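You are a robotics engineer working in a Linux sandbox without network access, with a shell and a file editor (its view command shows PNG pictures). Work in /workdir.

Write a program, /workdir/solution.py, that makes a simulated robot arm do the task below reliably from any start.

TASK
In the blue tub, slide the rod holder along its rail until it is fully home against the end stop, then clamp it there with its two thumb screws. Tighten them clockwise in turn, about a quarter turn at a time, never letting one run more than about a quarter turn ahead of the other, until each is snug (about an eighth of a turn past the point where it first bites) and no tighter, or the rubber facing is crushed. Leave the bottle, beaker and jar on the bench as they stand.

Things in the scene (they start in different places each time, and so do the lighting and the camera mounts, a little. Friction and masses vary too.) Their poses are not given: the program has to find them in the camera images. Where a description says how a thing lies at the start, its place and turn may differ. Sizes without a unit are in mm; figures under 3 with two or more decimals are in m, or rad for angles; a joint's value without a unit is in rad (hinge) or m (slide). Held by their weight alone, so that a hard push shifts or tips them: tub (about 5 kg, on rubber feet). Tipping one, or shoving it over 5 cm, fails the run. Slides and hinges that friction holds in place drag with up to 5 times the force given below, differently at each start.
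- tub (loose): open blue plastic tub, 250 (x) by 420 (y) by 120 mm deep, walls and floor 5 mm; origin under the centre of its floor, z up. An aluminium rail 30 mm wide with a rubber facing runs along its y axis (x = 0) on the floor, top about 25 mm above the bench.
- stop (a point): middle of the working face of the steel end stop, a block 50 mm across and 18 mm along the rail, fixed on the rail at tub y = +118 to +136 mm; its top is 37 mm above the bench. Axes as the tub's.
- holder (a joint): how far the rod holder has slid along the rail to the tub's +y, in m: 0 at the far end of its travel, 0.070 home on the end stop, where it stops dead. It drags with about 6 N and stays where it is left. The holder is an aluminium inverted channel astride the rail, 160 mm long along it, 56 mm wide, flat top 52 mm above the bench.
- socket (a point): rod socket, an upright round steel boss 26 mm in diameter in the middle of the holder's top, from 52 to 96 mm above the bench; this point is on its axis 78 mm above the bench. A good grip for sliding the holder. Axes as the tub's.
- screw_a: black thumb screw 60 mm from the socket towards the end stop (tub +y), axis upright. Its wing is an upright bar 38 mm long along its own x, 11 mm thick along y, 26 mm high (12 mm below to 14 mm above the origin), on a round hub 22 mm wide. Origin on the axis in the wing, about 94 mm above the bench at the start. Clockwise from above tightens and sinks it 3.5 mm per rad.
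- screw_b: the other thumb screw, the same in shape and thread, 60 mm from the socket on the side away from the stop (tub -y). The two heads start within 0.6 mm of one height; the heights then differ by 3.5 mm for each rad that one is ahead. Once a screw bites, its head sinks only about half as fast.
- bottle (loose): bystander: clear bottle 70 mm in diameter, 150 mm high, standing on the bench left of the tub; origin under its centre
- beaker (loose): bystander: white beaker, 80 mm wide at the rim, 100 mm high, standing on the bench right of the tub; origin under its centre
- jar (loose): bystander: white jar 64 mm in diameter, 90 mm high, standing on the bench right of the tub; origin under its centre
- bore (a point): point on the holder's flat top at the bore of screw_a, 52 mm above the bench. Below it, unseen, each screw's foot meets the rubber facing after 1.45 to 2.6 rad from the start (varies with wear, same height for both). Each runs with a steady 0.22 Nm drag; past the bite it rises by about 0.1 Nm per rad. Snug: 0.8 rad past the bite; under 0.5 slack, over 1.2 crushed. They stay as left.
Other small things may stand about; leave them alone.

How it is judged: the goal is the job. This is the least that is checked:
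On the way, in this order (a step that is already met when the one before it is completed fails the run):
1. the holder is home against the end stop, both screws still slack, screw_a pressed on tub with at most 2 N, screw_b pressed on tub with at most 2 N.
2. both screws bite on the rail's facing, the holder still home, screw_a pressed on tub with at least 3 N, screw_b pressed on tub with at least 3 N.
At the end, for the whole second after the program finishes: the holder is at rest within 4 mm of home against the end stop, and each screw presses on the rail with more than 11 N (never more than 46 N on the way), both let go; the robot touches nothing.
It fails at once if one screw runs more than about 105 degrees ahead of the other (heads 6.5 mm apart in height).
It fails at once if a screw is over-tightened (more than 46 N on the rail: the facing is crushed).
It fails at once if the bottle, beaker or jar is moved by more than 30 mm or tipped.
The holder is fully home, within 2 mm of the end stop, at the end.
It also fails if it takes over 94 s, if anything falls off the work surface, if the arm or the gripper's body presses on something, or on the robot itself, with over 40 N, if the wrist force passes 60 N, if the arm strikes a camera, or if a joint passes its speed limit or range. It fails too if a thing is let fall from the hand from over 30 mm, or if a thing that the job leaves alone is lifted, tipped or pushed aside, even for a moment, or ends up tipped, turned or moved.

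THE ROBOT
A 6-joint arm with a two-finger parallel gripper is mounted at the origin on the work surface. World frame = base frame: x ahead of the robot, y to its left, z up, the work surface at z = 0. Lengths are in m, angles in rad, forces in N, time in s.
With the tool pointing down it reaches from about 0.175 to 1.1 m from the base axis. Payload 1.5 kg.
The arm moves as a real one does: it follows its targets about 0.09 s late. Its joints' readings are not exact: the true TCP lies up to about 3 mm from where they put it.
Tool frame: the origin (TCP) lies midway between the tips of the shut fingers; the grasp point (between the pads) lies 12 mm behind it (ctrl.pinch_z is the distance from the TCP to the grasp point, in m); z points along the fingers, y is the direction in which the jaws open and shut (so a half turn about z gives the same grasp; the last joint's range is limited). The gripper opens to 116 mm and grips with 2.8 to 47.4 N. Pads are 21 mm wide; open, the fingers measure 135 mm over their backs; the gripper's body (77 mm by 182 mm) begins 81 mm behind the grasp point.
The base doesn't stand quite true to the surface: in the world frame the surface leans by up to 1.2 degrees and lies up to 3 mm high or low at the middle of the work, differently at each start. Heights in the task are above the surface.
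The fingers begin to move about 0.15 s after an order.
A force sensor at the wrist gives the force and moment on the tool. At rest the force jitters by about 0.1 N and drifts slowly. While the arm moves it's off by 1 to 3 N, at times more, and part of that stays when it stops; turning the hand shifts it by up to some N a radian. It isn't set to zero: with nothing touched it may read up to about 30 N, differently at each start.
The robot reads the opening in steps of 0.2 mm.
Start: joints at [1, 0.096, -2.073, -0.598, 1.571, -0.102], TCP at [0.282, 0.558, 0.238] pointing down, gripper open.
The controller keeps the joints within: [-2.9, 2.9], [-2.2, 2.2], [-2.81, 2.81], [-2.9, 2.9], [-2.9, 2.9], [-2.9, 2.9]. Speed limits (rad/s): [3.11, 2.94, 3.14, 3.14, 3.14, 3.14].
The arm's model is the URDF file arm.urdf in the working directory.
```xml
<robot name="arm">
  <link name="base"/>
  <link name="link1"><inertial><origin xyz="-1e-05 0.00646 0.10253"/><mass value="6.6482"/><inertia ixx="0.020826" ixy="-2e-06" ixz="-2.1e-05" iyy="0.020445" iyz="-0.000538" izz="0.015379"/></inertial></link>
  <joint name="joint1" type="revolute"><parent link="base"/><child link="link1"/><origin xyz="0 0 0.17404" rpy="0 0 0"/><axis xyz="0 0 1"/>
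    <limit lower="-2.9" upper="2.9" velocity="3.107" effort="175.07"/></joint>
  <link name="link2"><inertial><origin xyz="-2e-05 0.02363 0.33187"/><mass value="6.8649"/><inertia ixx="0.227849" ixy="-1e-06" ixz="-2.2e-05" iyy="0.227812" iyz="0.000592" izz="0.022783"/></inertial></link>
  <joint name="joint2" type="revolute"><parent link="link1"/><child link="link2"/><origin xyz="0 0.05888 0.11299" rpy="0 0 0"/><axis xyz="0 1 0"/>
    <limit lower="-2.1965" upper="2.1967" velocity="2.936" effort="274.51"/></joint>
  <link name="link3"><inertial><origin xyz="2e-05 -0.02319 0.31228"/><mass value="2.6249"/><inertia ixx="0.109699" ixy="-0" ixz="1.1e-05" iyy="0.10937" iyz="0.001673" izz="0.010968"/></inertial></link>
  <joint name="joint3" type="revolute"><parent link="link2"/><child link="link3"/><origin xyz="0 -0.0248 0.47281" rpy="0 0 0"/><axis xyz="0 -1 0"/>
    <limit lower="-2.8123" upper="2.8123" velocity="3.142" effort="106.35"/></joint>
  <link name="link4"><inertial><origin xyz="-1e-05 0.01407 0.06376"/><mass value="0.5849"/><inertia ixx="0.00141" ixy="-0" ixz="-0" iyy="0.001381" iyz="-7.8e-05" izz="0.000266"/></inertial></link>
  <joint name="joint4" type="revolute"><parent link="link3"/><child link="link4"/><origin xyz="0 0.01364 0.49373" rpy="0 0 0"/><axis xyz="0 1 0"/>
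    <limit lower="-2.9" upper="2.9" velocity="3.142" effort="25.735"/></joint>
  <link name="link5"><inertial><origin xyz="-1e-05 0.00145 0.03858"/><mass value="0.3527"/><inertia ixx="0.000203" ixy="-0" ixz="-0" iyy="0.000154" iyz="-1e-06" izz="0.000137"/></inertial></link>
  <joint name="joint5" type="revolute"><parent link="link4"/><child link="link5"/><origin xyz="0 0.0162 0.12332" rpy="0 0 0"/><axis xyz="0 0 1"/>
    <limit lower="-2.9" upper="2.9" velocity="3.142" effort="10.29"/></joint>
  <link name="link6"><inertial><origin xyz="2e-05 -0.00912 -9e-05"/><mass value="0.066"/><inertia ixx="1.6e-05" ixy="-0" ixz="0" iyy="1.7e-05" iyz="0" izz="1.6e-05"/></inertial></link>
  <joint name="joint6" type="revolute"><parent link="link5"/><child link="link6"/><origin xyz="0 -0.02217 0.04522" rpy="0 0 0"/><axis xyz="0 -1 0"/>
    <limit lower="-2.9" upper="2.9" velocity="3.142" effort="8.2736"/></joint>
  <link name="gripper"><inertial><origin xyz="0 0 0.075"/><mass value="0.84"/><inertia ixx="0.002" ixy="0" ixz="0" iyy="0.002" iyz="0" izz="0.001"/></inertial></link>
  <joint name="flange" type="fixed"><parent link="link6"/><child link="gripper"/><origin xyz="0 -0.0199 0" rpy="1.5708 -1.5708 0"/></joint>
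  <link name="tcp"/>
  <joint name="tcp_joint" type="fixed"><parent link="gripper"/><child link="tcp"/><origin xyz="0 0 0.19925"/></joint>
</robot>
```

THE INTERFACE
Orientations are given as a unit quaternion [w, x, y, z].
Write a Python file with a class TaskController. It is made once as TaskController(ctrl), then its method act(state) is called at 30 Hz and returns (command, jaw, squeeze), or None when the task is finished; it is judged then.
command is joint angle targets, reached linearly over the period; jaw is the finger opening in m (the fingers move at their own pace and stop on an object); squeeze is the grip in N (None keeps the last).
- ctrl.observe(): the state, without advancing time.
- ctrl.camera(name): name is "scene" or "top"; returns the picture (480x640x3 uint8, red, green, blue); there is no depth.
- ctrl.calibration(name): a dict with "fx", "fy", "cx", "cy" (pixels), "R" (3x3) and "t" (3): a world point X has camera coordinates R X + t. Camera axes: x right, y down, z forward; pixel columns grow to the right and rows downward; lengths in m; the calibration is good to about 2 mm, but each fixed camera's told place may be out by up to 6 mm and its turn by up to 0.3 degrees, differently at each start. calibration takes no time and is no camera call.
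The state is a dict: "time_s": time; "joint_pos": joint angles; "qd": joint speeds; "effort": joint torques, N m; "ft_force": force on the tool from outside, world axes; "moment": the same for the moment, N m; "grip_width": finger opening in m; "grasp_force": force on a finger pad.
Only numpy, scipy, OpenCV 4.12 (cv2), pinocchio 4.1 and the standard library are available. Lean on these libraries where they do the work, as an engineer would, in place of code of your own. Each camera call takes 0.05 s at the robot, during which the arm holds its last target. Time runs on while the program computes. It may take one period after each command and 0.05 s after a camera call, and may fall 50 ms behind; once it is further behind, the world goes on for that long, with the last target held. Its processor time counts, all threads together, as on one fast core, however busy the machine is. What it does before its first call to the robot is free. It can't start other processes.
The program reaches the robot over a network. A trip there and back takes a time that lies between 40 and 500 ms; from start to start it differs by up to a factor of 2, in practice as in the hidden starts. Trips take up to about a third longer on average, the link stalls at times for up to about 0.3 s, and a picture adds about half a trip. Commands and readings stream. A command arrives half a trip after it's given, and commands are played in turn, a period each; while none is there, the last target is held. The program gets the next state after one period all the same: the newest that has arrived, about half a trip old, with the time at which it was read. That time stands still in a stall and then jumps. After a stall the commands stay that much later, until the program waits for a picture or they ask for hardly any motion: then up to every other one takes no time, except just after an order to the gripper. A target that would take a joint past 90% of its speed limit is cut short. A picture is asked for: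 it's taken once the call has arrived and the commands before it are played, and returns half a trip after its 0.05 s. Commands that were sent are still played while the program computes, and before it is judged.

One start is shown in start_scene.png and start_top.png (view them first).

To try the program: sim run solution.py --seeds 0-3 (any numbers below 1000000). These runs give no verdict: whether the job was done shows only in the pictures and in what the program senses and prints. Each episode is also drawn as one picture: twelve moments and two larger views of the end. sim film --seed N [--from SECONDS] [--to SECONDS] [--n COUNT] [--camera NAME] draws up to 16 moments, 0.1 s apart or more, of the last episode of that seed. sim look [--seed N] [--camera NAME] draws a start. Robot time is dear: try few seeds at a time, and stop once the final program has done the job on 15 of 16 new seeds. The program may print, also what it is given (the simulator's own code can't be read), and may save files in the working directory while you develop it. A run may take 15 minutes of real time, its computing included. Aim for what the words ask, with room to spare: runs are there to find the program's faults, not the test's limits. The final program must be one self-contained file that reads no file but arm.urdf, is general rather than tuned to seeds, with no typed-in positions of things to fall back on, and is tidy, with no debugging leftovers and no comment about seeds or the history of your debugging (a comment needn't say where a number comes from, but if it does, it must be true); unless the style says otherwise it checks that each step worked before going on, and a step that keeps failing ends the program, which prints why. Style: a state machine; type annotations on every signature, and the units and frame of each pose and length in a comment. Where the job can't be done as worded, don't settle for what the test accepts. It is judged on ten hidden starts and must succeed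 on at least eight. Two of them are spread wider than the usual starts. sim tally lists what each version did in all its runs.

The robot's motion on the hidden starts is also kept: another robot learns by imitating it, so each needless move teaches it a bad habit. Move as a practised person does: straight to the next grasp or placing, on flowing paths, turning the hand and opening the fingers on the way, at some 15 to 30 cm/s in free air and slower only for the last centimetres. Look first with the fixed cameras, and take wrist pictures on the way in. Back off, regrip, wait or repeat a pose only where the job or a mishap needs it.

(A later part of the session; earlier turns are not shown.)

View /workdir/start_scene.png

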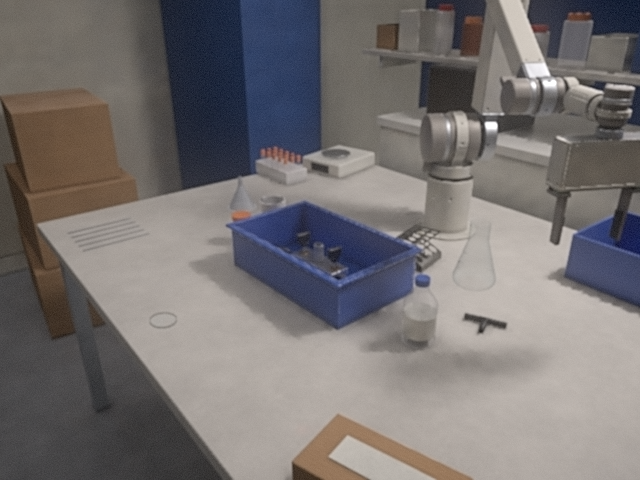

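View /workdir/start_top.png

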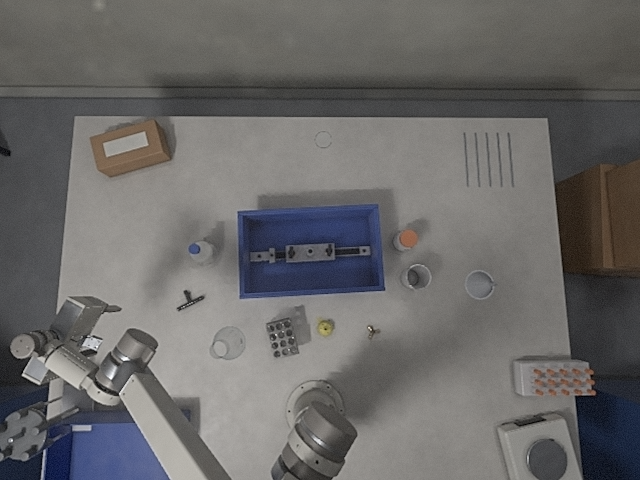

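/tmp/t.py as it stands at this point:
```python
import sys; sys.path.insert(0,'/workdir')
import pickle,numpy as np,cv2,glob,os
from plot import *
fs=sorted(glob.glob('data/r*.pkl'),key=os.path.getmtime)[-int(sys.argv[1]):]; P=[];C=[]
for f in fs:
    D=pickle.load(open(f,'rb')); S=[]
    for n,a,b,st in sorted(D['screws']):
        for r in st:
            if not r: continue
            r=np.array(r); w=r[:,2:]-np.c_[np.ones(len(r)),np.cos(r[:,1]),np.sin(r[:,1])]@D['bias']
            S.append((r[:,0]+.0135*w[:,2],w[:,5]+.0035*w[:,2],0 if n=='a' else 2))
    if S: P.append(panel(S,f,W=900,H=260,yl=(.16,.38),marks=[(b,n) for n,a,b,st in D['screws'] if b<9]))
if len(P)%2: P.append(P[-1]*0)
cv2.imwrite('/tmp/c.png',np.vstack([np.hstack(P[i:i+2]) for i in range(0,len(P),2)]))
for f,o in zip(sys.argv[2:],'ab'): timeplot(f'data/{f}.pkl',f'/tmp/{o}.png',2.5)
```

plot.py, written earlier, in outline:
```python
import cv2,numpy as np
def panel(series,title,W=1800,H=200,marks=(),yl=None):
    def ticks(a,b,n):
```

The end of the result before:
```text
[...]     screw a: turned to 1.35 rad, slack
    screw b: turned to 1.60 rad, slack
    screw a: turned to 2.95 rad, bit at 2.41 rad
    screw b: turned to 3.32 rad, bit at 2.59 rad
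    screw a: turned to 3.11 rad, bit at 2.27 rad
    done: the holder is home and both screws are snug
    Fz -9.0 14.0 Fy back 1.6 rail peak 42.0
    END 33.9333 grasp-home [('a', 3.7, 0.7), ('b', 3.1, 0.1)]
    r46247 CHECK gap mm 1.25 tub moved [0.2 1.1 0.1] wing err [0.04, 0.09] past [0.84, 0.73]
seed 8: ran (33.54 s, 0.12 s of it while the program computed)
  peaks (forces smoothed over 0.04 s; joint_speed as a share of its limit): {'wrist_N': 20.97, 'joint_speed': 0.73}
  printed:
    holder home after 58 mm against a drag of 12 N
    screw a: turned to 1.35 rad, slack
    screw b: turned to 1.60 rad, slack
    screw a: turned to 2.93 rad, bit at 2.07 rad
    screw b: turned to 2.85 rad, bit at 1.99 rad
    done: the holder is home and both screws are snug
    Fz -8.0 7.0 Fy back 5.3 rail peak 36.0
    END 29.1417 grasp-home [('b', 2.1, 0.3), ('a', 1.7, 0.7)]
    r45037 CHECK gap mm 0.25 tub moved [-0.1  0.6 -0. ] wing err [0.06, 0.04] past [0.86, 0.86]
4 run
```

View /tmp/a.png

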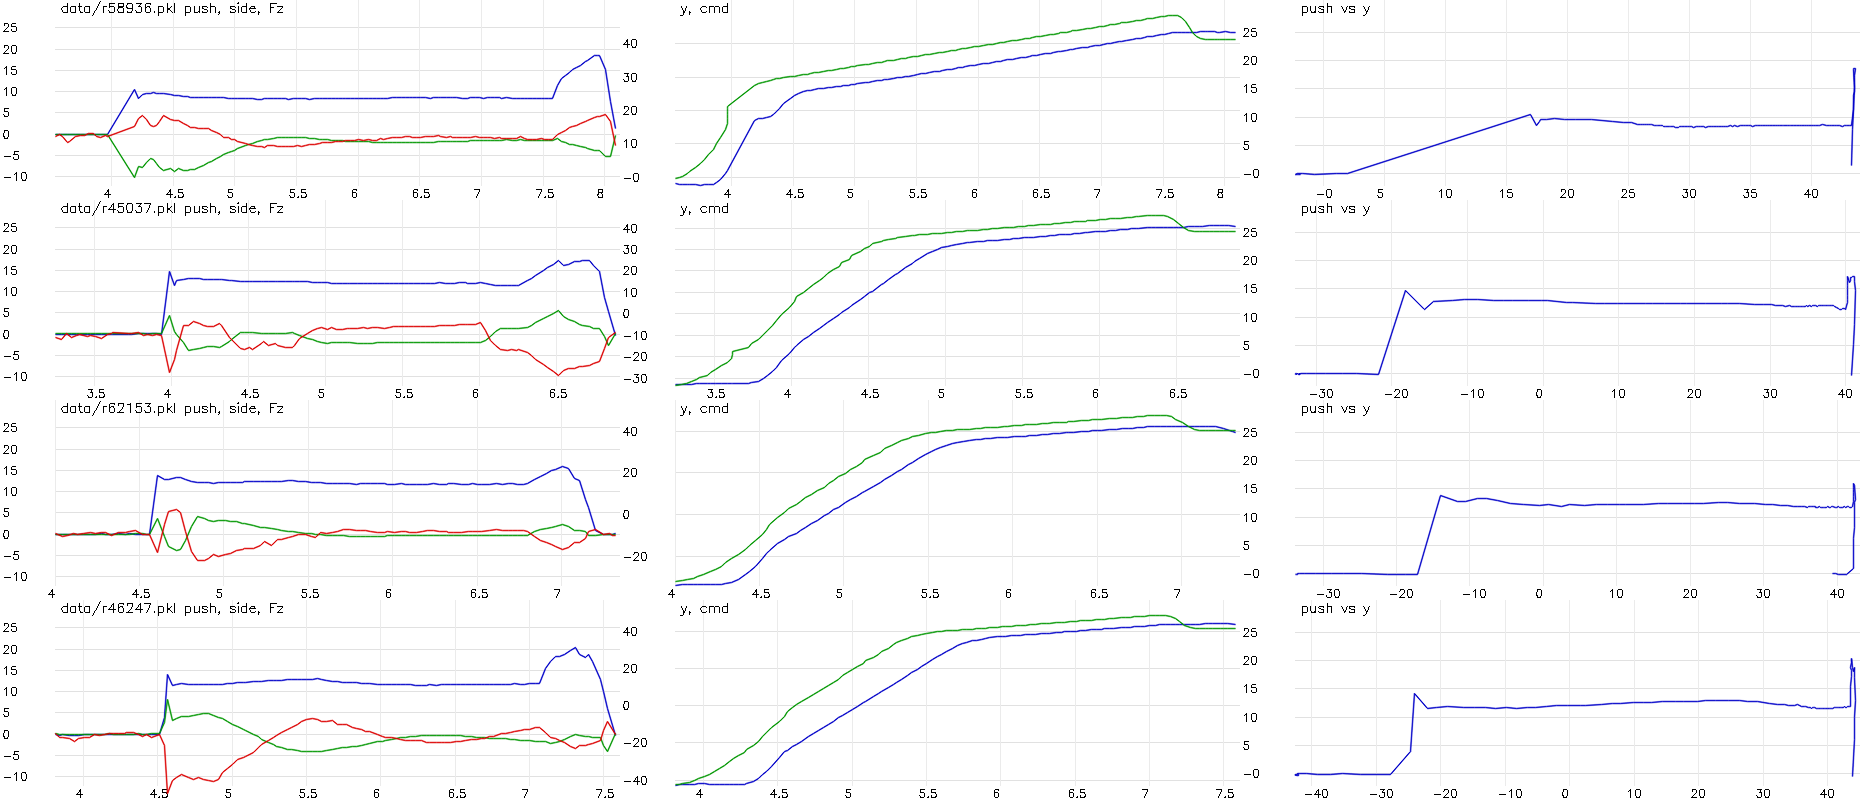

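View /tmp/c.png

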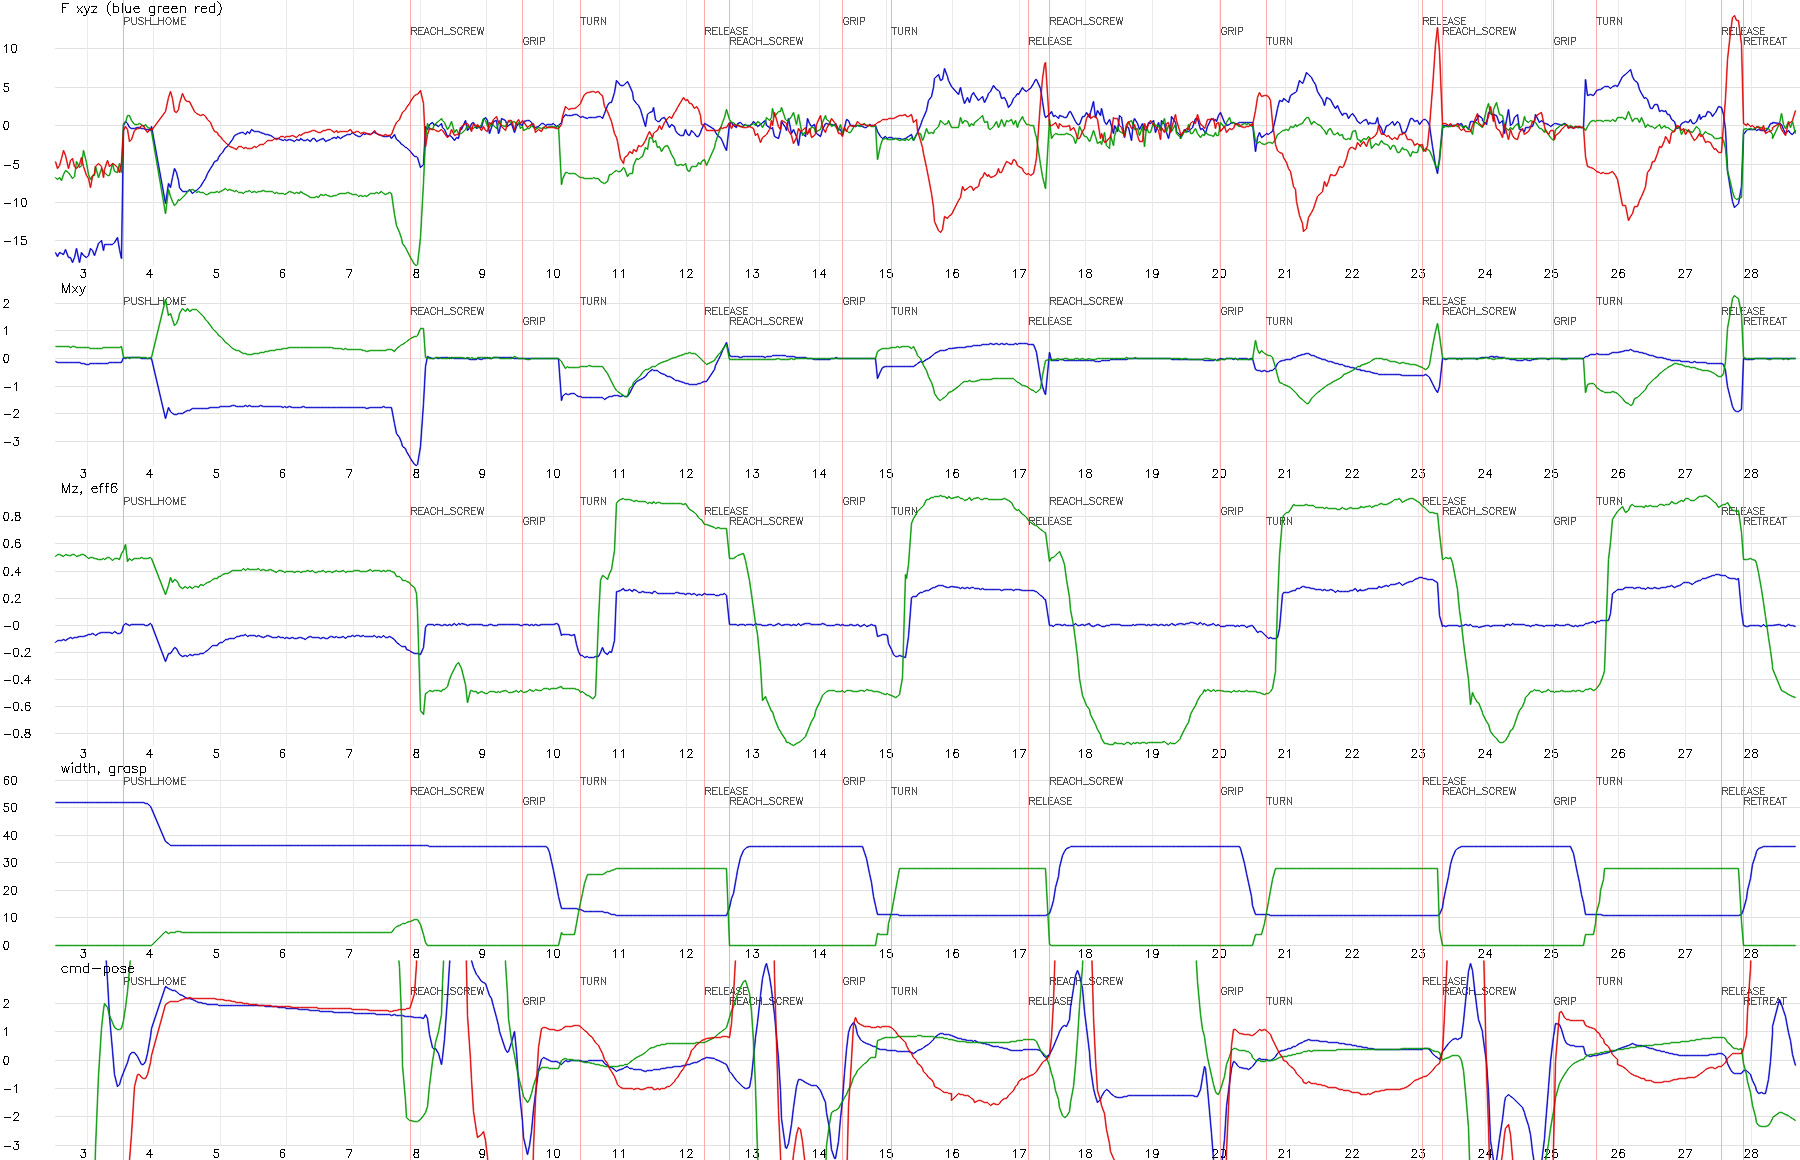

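```bash
cd /workdir; cat > /tmp/r.py <<'E'
import pickle,numpy as np,sys
np.set_printoptions(precision=2,suppress=True,linewidth=250)
A=pickle.load(open('data/r58936.pkl','rb'))['log']
i=[k for k in range(1,len(A)) if A[k]['tag']=='RELEASE' and A[k-1]['tag']=='TURN'][-1]
q0=A[i]['joint_pos']
for l in A[i-12:i+13]:
    w=l['w']-l['tare']; print(l['tag'][:4],round(l['time_s'],2),'F',w[:3].round(0),'Mz',w[5].round(3),'qc',(l['qc']-q0)[:5]*1e3,'q',(l['joint_pos']-q0)*1e3,'eff',l['effort'][:5].round(1),round(l['grasp_force']))
E
python /tmp/r.py; python /tmp/t.py 4
```

View /tmp/c.png

```text
TURN 27.13 F [ 0. -1. -2.] Mz 0.313 qc [ 5.98  6.58  5.74 -0.24  0.53] q [   0.01   -0.96    0.01    0.79    0.06 -215.09] eff [  4.3 -10.7  14.9  -4.   -0.4] 28
TURN 27.17 F [ 1. -0. -2.] Mz 0.319 qc [ 6.11  6.61  5.8  -0.27  0.53] q [   0.01   -0.86    0.      0.71    0.06 -193.43] eff [  4.6 -10.7  14.8  -4.   -0.4] 28
TURN 27.22 F [ 1. -0. -1.] Mz 0.333 qc [ 6.22  6.64  5.93 -0.27  0.53] q [   0.01   -0.71    0.01    0.57    0.05 -160.95] eff [  5.  -10.8  14.9  -4.1  -0.3] 28
TURN 27.23 F [ 1. -1. -1.] Mz 0.328 qc [ 6.31  6.64  6.01 -0.23  0.53] q [   0.     -0.65    0.01    0.52    0.05 -150.13] eff [  5.1 -10.8  14.8  -4.1  -0.4] 28
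TURN 27.27 F [ 1. -1. -1.] Mz 0.346 qc [ 6.38  6.58  6.13 -0.06  0.54] q [   0.01   -0.54    0.      0.41    0.04 -128.47] eff [  5.3 -10.9  14.9  -4.   -0.4] 28
TURN 27.31 F [ 1. -1. -2.] Mz 0.347 qc [6.48 5.91 6.32 0.81 0.54] q [   0.01   -0.41    0.01    0.28    0.03 -101.42] eff [  5.6 -10.9  14.9  -4.   -0.4] 28
TURN 27.34 F [ 2. -1. -2.] Mz 0.352 qc [6.56 6.13 6.46 0.73 0.54] q [  0.01  -0.3    0.01   0.18   0.03 -80.2 ] eff [  5.9 -11.   14.9  -4.   -0.3] 28
TURN 27.38 F [ 2. -1. -2.] Mz 0.362 qc [6.63 6.66 6.54 0.17 0.54] q [  0.01  -0.18   0.     0.07   0.01 -55.57] eff [  6.3 -11.2  15.   -4.   -0.3] 28
TURN 27.42 F [ 1. -1. -3.] Mz 0.363 qc [ 6.7   6.76  6.58 -0.31  0.54] q [  0.    -0.1    0.01   0.02   0.01 -38.24] eff [  6.6 -11.3  15.2  -4.   -0.3] 28
TURN 27.44 F [ 2. -2. -3.] Mz 0.364 qc [ 6.75  6.88  6.62 -0.42  0.54] q [  0.01  -0.06   0.01  -0.01   0.01 -26.95] eff [  6.7 -11.4  15.3  -4.   -0.4] 28
TURN 27.46 F [ 2. -2. -3.] Mz 0.376 qc [ 6.8   6.9   6.74 -0.38  0.54] q [ -0.    -0.03   0.01  -0.01   0.01 -20.31] eff [  6.8 -11.5  15.4  -4.   -0.3] 28
TURN 27.51 F [ 2. -2. -4.] Mz 0.371 qc [6.85 6.56 6.97 0.18 0.54] q [ 0.   -0.01  0.   -0.    0.   -5.48] eff [  8.7 -11.3  16.7  -3.8  -0.3] 28
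RELE 27.54 F [ 2. -2. -4.] Mz 0.365 qc [6.85 6.56 6.97 0.18 0.54] q [0. 0. 0. 0. 0. 0.] eff [11.  -8.2 18.1 -3.7 -0.3] 28
RELE 27.57 F [ 1. -2.  0.] Mz 0.369 qc [6.85 6.56 6.97 0.18 0.54] q [ 0.01  0.2   0.06 -0.1  -0.02  3.76] eff [12.8 -6.8 19.4 -3.8 -0.3] 28
RELE 27.6 F [-1. -3.  4.] Mz 0.369 qc [6.85 6.56 6.97 0.18 0.54] q [ 0.16  0.53  0.26 -0.25 -0.26  6.66] eff [12.6 -6.5 19.1 -3.6 -0.1] 28
RELE 27.64 F [-6. -6.  9.] Mz 0.351 qc [6.85 6.56 6.97 0.18 0.54] q [ 0.71  1.27  0.9  -0.37 -1.24 13.06] eff [12.2 -6.3 19.1 -3.8  0.3] 28
RELE 27.68 F [-8. -7. 12.] Mz 0.343 qc [6.85 6.56 6.97 0.18 0.54] q [ 1.24  1.86  1.46 -0.34 -2.26 19.  ] eff [11.6 -7.3 18.9 -3.8  0.7] 28
RELE 27.71 F [-10.  -9.  14.] Mz 0.345 qc [6.85 6.56 6.97 0.18 0.54] q [ 1.67  2.26  1.85 -0.3  -3.06 23.55] eff [11.7 -7.6 19.2 -3.7  0.9] 28
RELE 27.74 F [-11.  -9.  14.] Mz 0.342 qc [6.85 6.56 6.97 0.18 0.54] q [ 1.93  2.39  1.99 -0.28 -3.55 26.25] eff [12.1 -6.3 19.7 -3.7  1. ] 28
RELE 27.77 F [-10. -10.  14.] Mz 0.335 qc [6.85 6.56 6.97 0.18 0.54] q [ 2.04  2.39  1.99 -0.28 -3.77 27.72] eff [12.6 -5.9 19.8 -3.6  1.1] 28
RELE 27.81 F [-10. -10.  14.] Mz 0.344 qc [6.85 6.56 6.97 0.18 0.54] q [ 2.08  2.39  1.99 -0.28 -3.83 28.5 ] eff [12.9 -5.9 19.8 -3.6  1.1] 28
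RELE 27.84 F [-8. -9. 11.] Mz 0.098 qc [6.85 6.56 6.97 0.18 0.54] q [ 2.08  2.41  1.99 -0.31 -3.85 29.31] eff [13.  -5.8 19.8 -3.6  1.1] 8
RETR 27.88 F [-1. -0.  0.] Mz -0.0 qc [5.98 5.64 6.06 0.22 0.53] q [ 2.23  2.66  2.04 -0.34 -2.04 30.47] eff [11.5 -8.7 19.5 -3.6  0.5] 0
RETR 27.92 F [-1. -0.  0.] Mz -0.007 qc [5.25 4.27 5.36 0.91 0.52] q [ 2.64  3.07  2.26 -0.34 -1.41 30.63] eff [10.4 -9.3 19.8 -3.6  0.6] 0
RETR 27.94 F [-0. -1.  0.] Mz -0.009 qc [4.63 1.93 4.89 2.8  0.51] q [ 2.97  3.36  2.52 -0.36 -1.21 30.71] eff [10.2 -9.6 19.7 -3.6  0.6] 0
```

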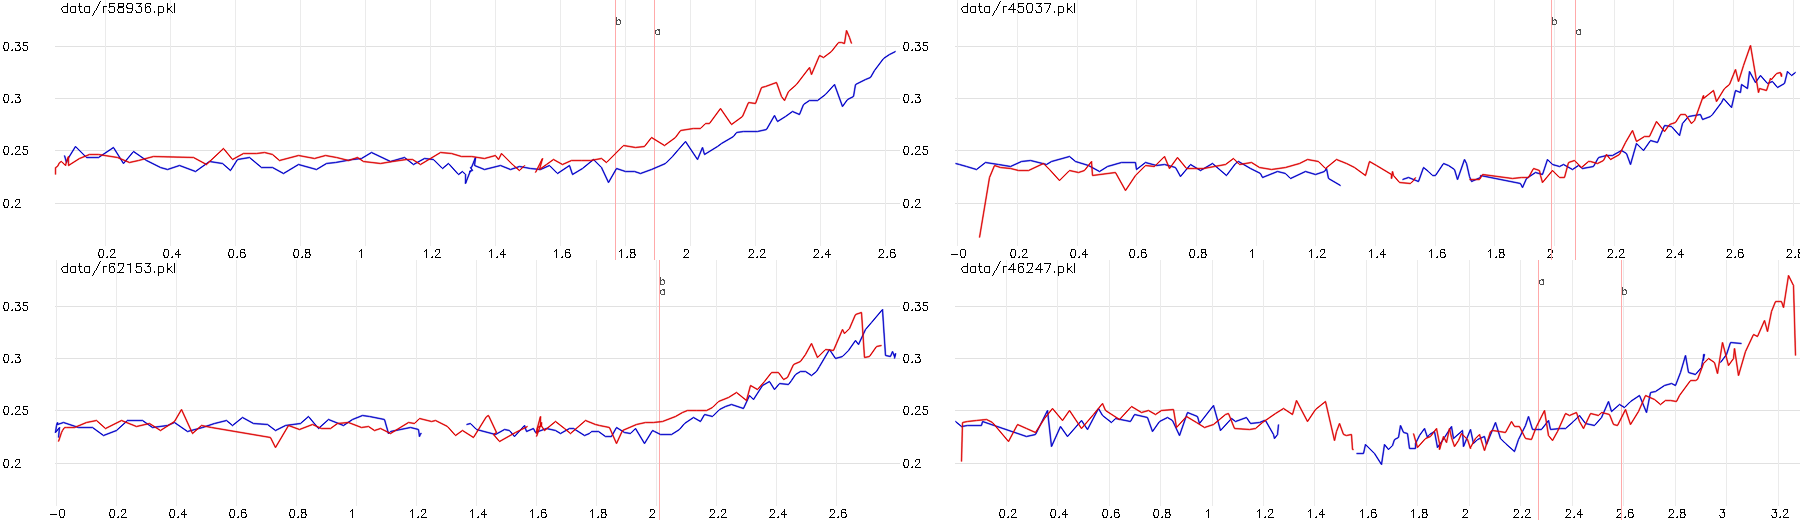

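```bash
cd /workdir; cat > /tmp/s.py <<'E'
import sys; sys.path.insert(0,'/workdir')
import pickle,numpy as np,cv2,glob
from plot import *
X=[];Y=[];S=[]
for k,f in enumerate(glob.glob('data/r*.pkl')):
    D=pickle.load(open(f,'rb'))
    for n,a,b,st in D['screws']:
        r=np.array(sum(st[1:],[]));
        if not len(r): continue
        w=r[:,2:]-np.c_[np.ones(len(r)),np.cos(r[:,1]),np.sin(r[:,1])]@D['bias']
        x=r[:,0]+.0135*w[:,2]-b; y=w[:,5]+.0035*w[:,2]; i=(x<-.15)&(x>-.5)
        if i.sum()<4: continue
        y=y-y[i].mean(); X+=list(x);Y+=list(y); S.append((x,y,7))
X=np.array(X);Y=np.array(Y); c=np.arange(-.5,.9,.05); m=np.array([np.mean(Y[abs(X-u)<.03]) if (abs(X-u)<.03).any() else 0 for u in c])
print(np.c_[c,m].round(3).T)
cv2.imwrite('/tmp/a.png',panel(S+[(c,m,2)],'rise vs angle past knee',W=1200,H=600,yl=(-.03,.16)))
E
python /tmp/s.py
```

View /tmp/a.png

```text
[[-0.5   -0.45  -0.4   -0.35  -0.3   -0.25  -0.2   -0.15  -0.1   -0.05
  -0.     0.05   0.1    0.15   0.2    0.25   0.3    0.35   0.4    0.45
   0.5    0.55   0.6    0.65   0.7    0.75   0.8    0.85 ]
 [-0.001  0.002  0.001  0.    -0.001 -0.002  0.001 -0.001  0.002  0.002
   0.004  0.009  0.015  0.018  0.024  0.031  0.04   0.047  0.05   0.058
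   0.069  0.077  0.085  0.093  0.094  0.095  0.08   0.114]]
```

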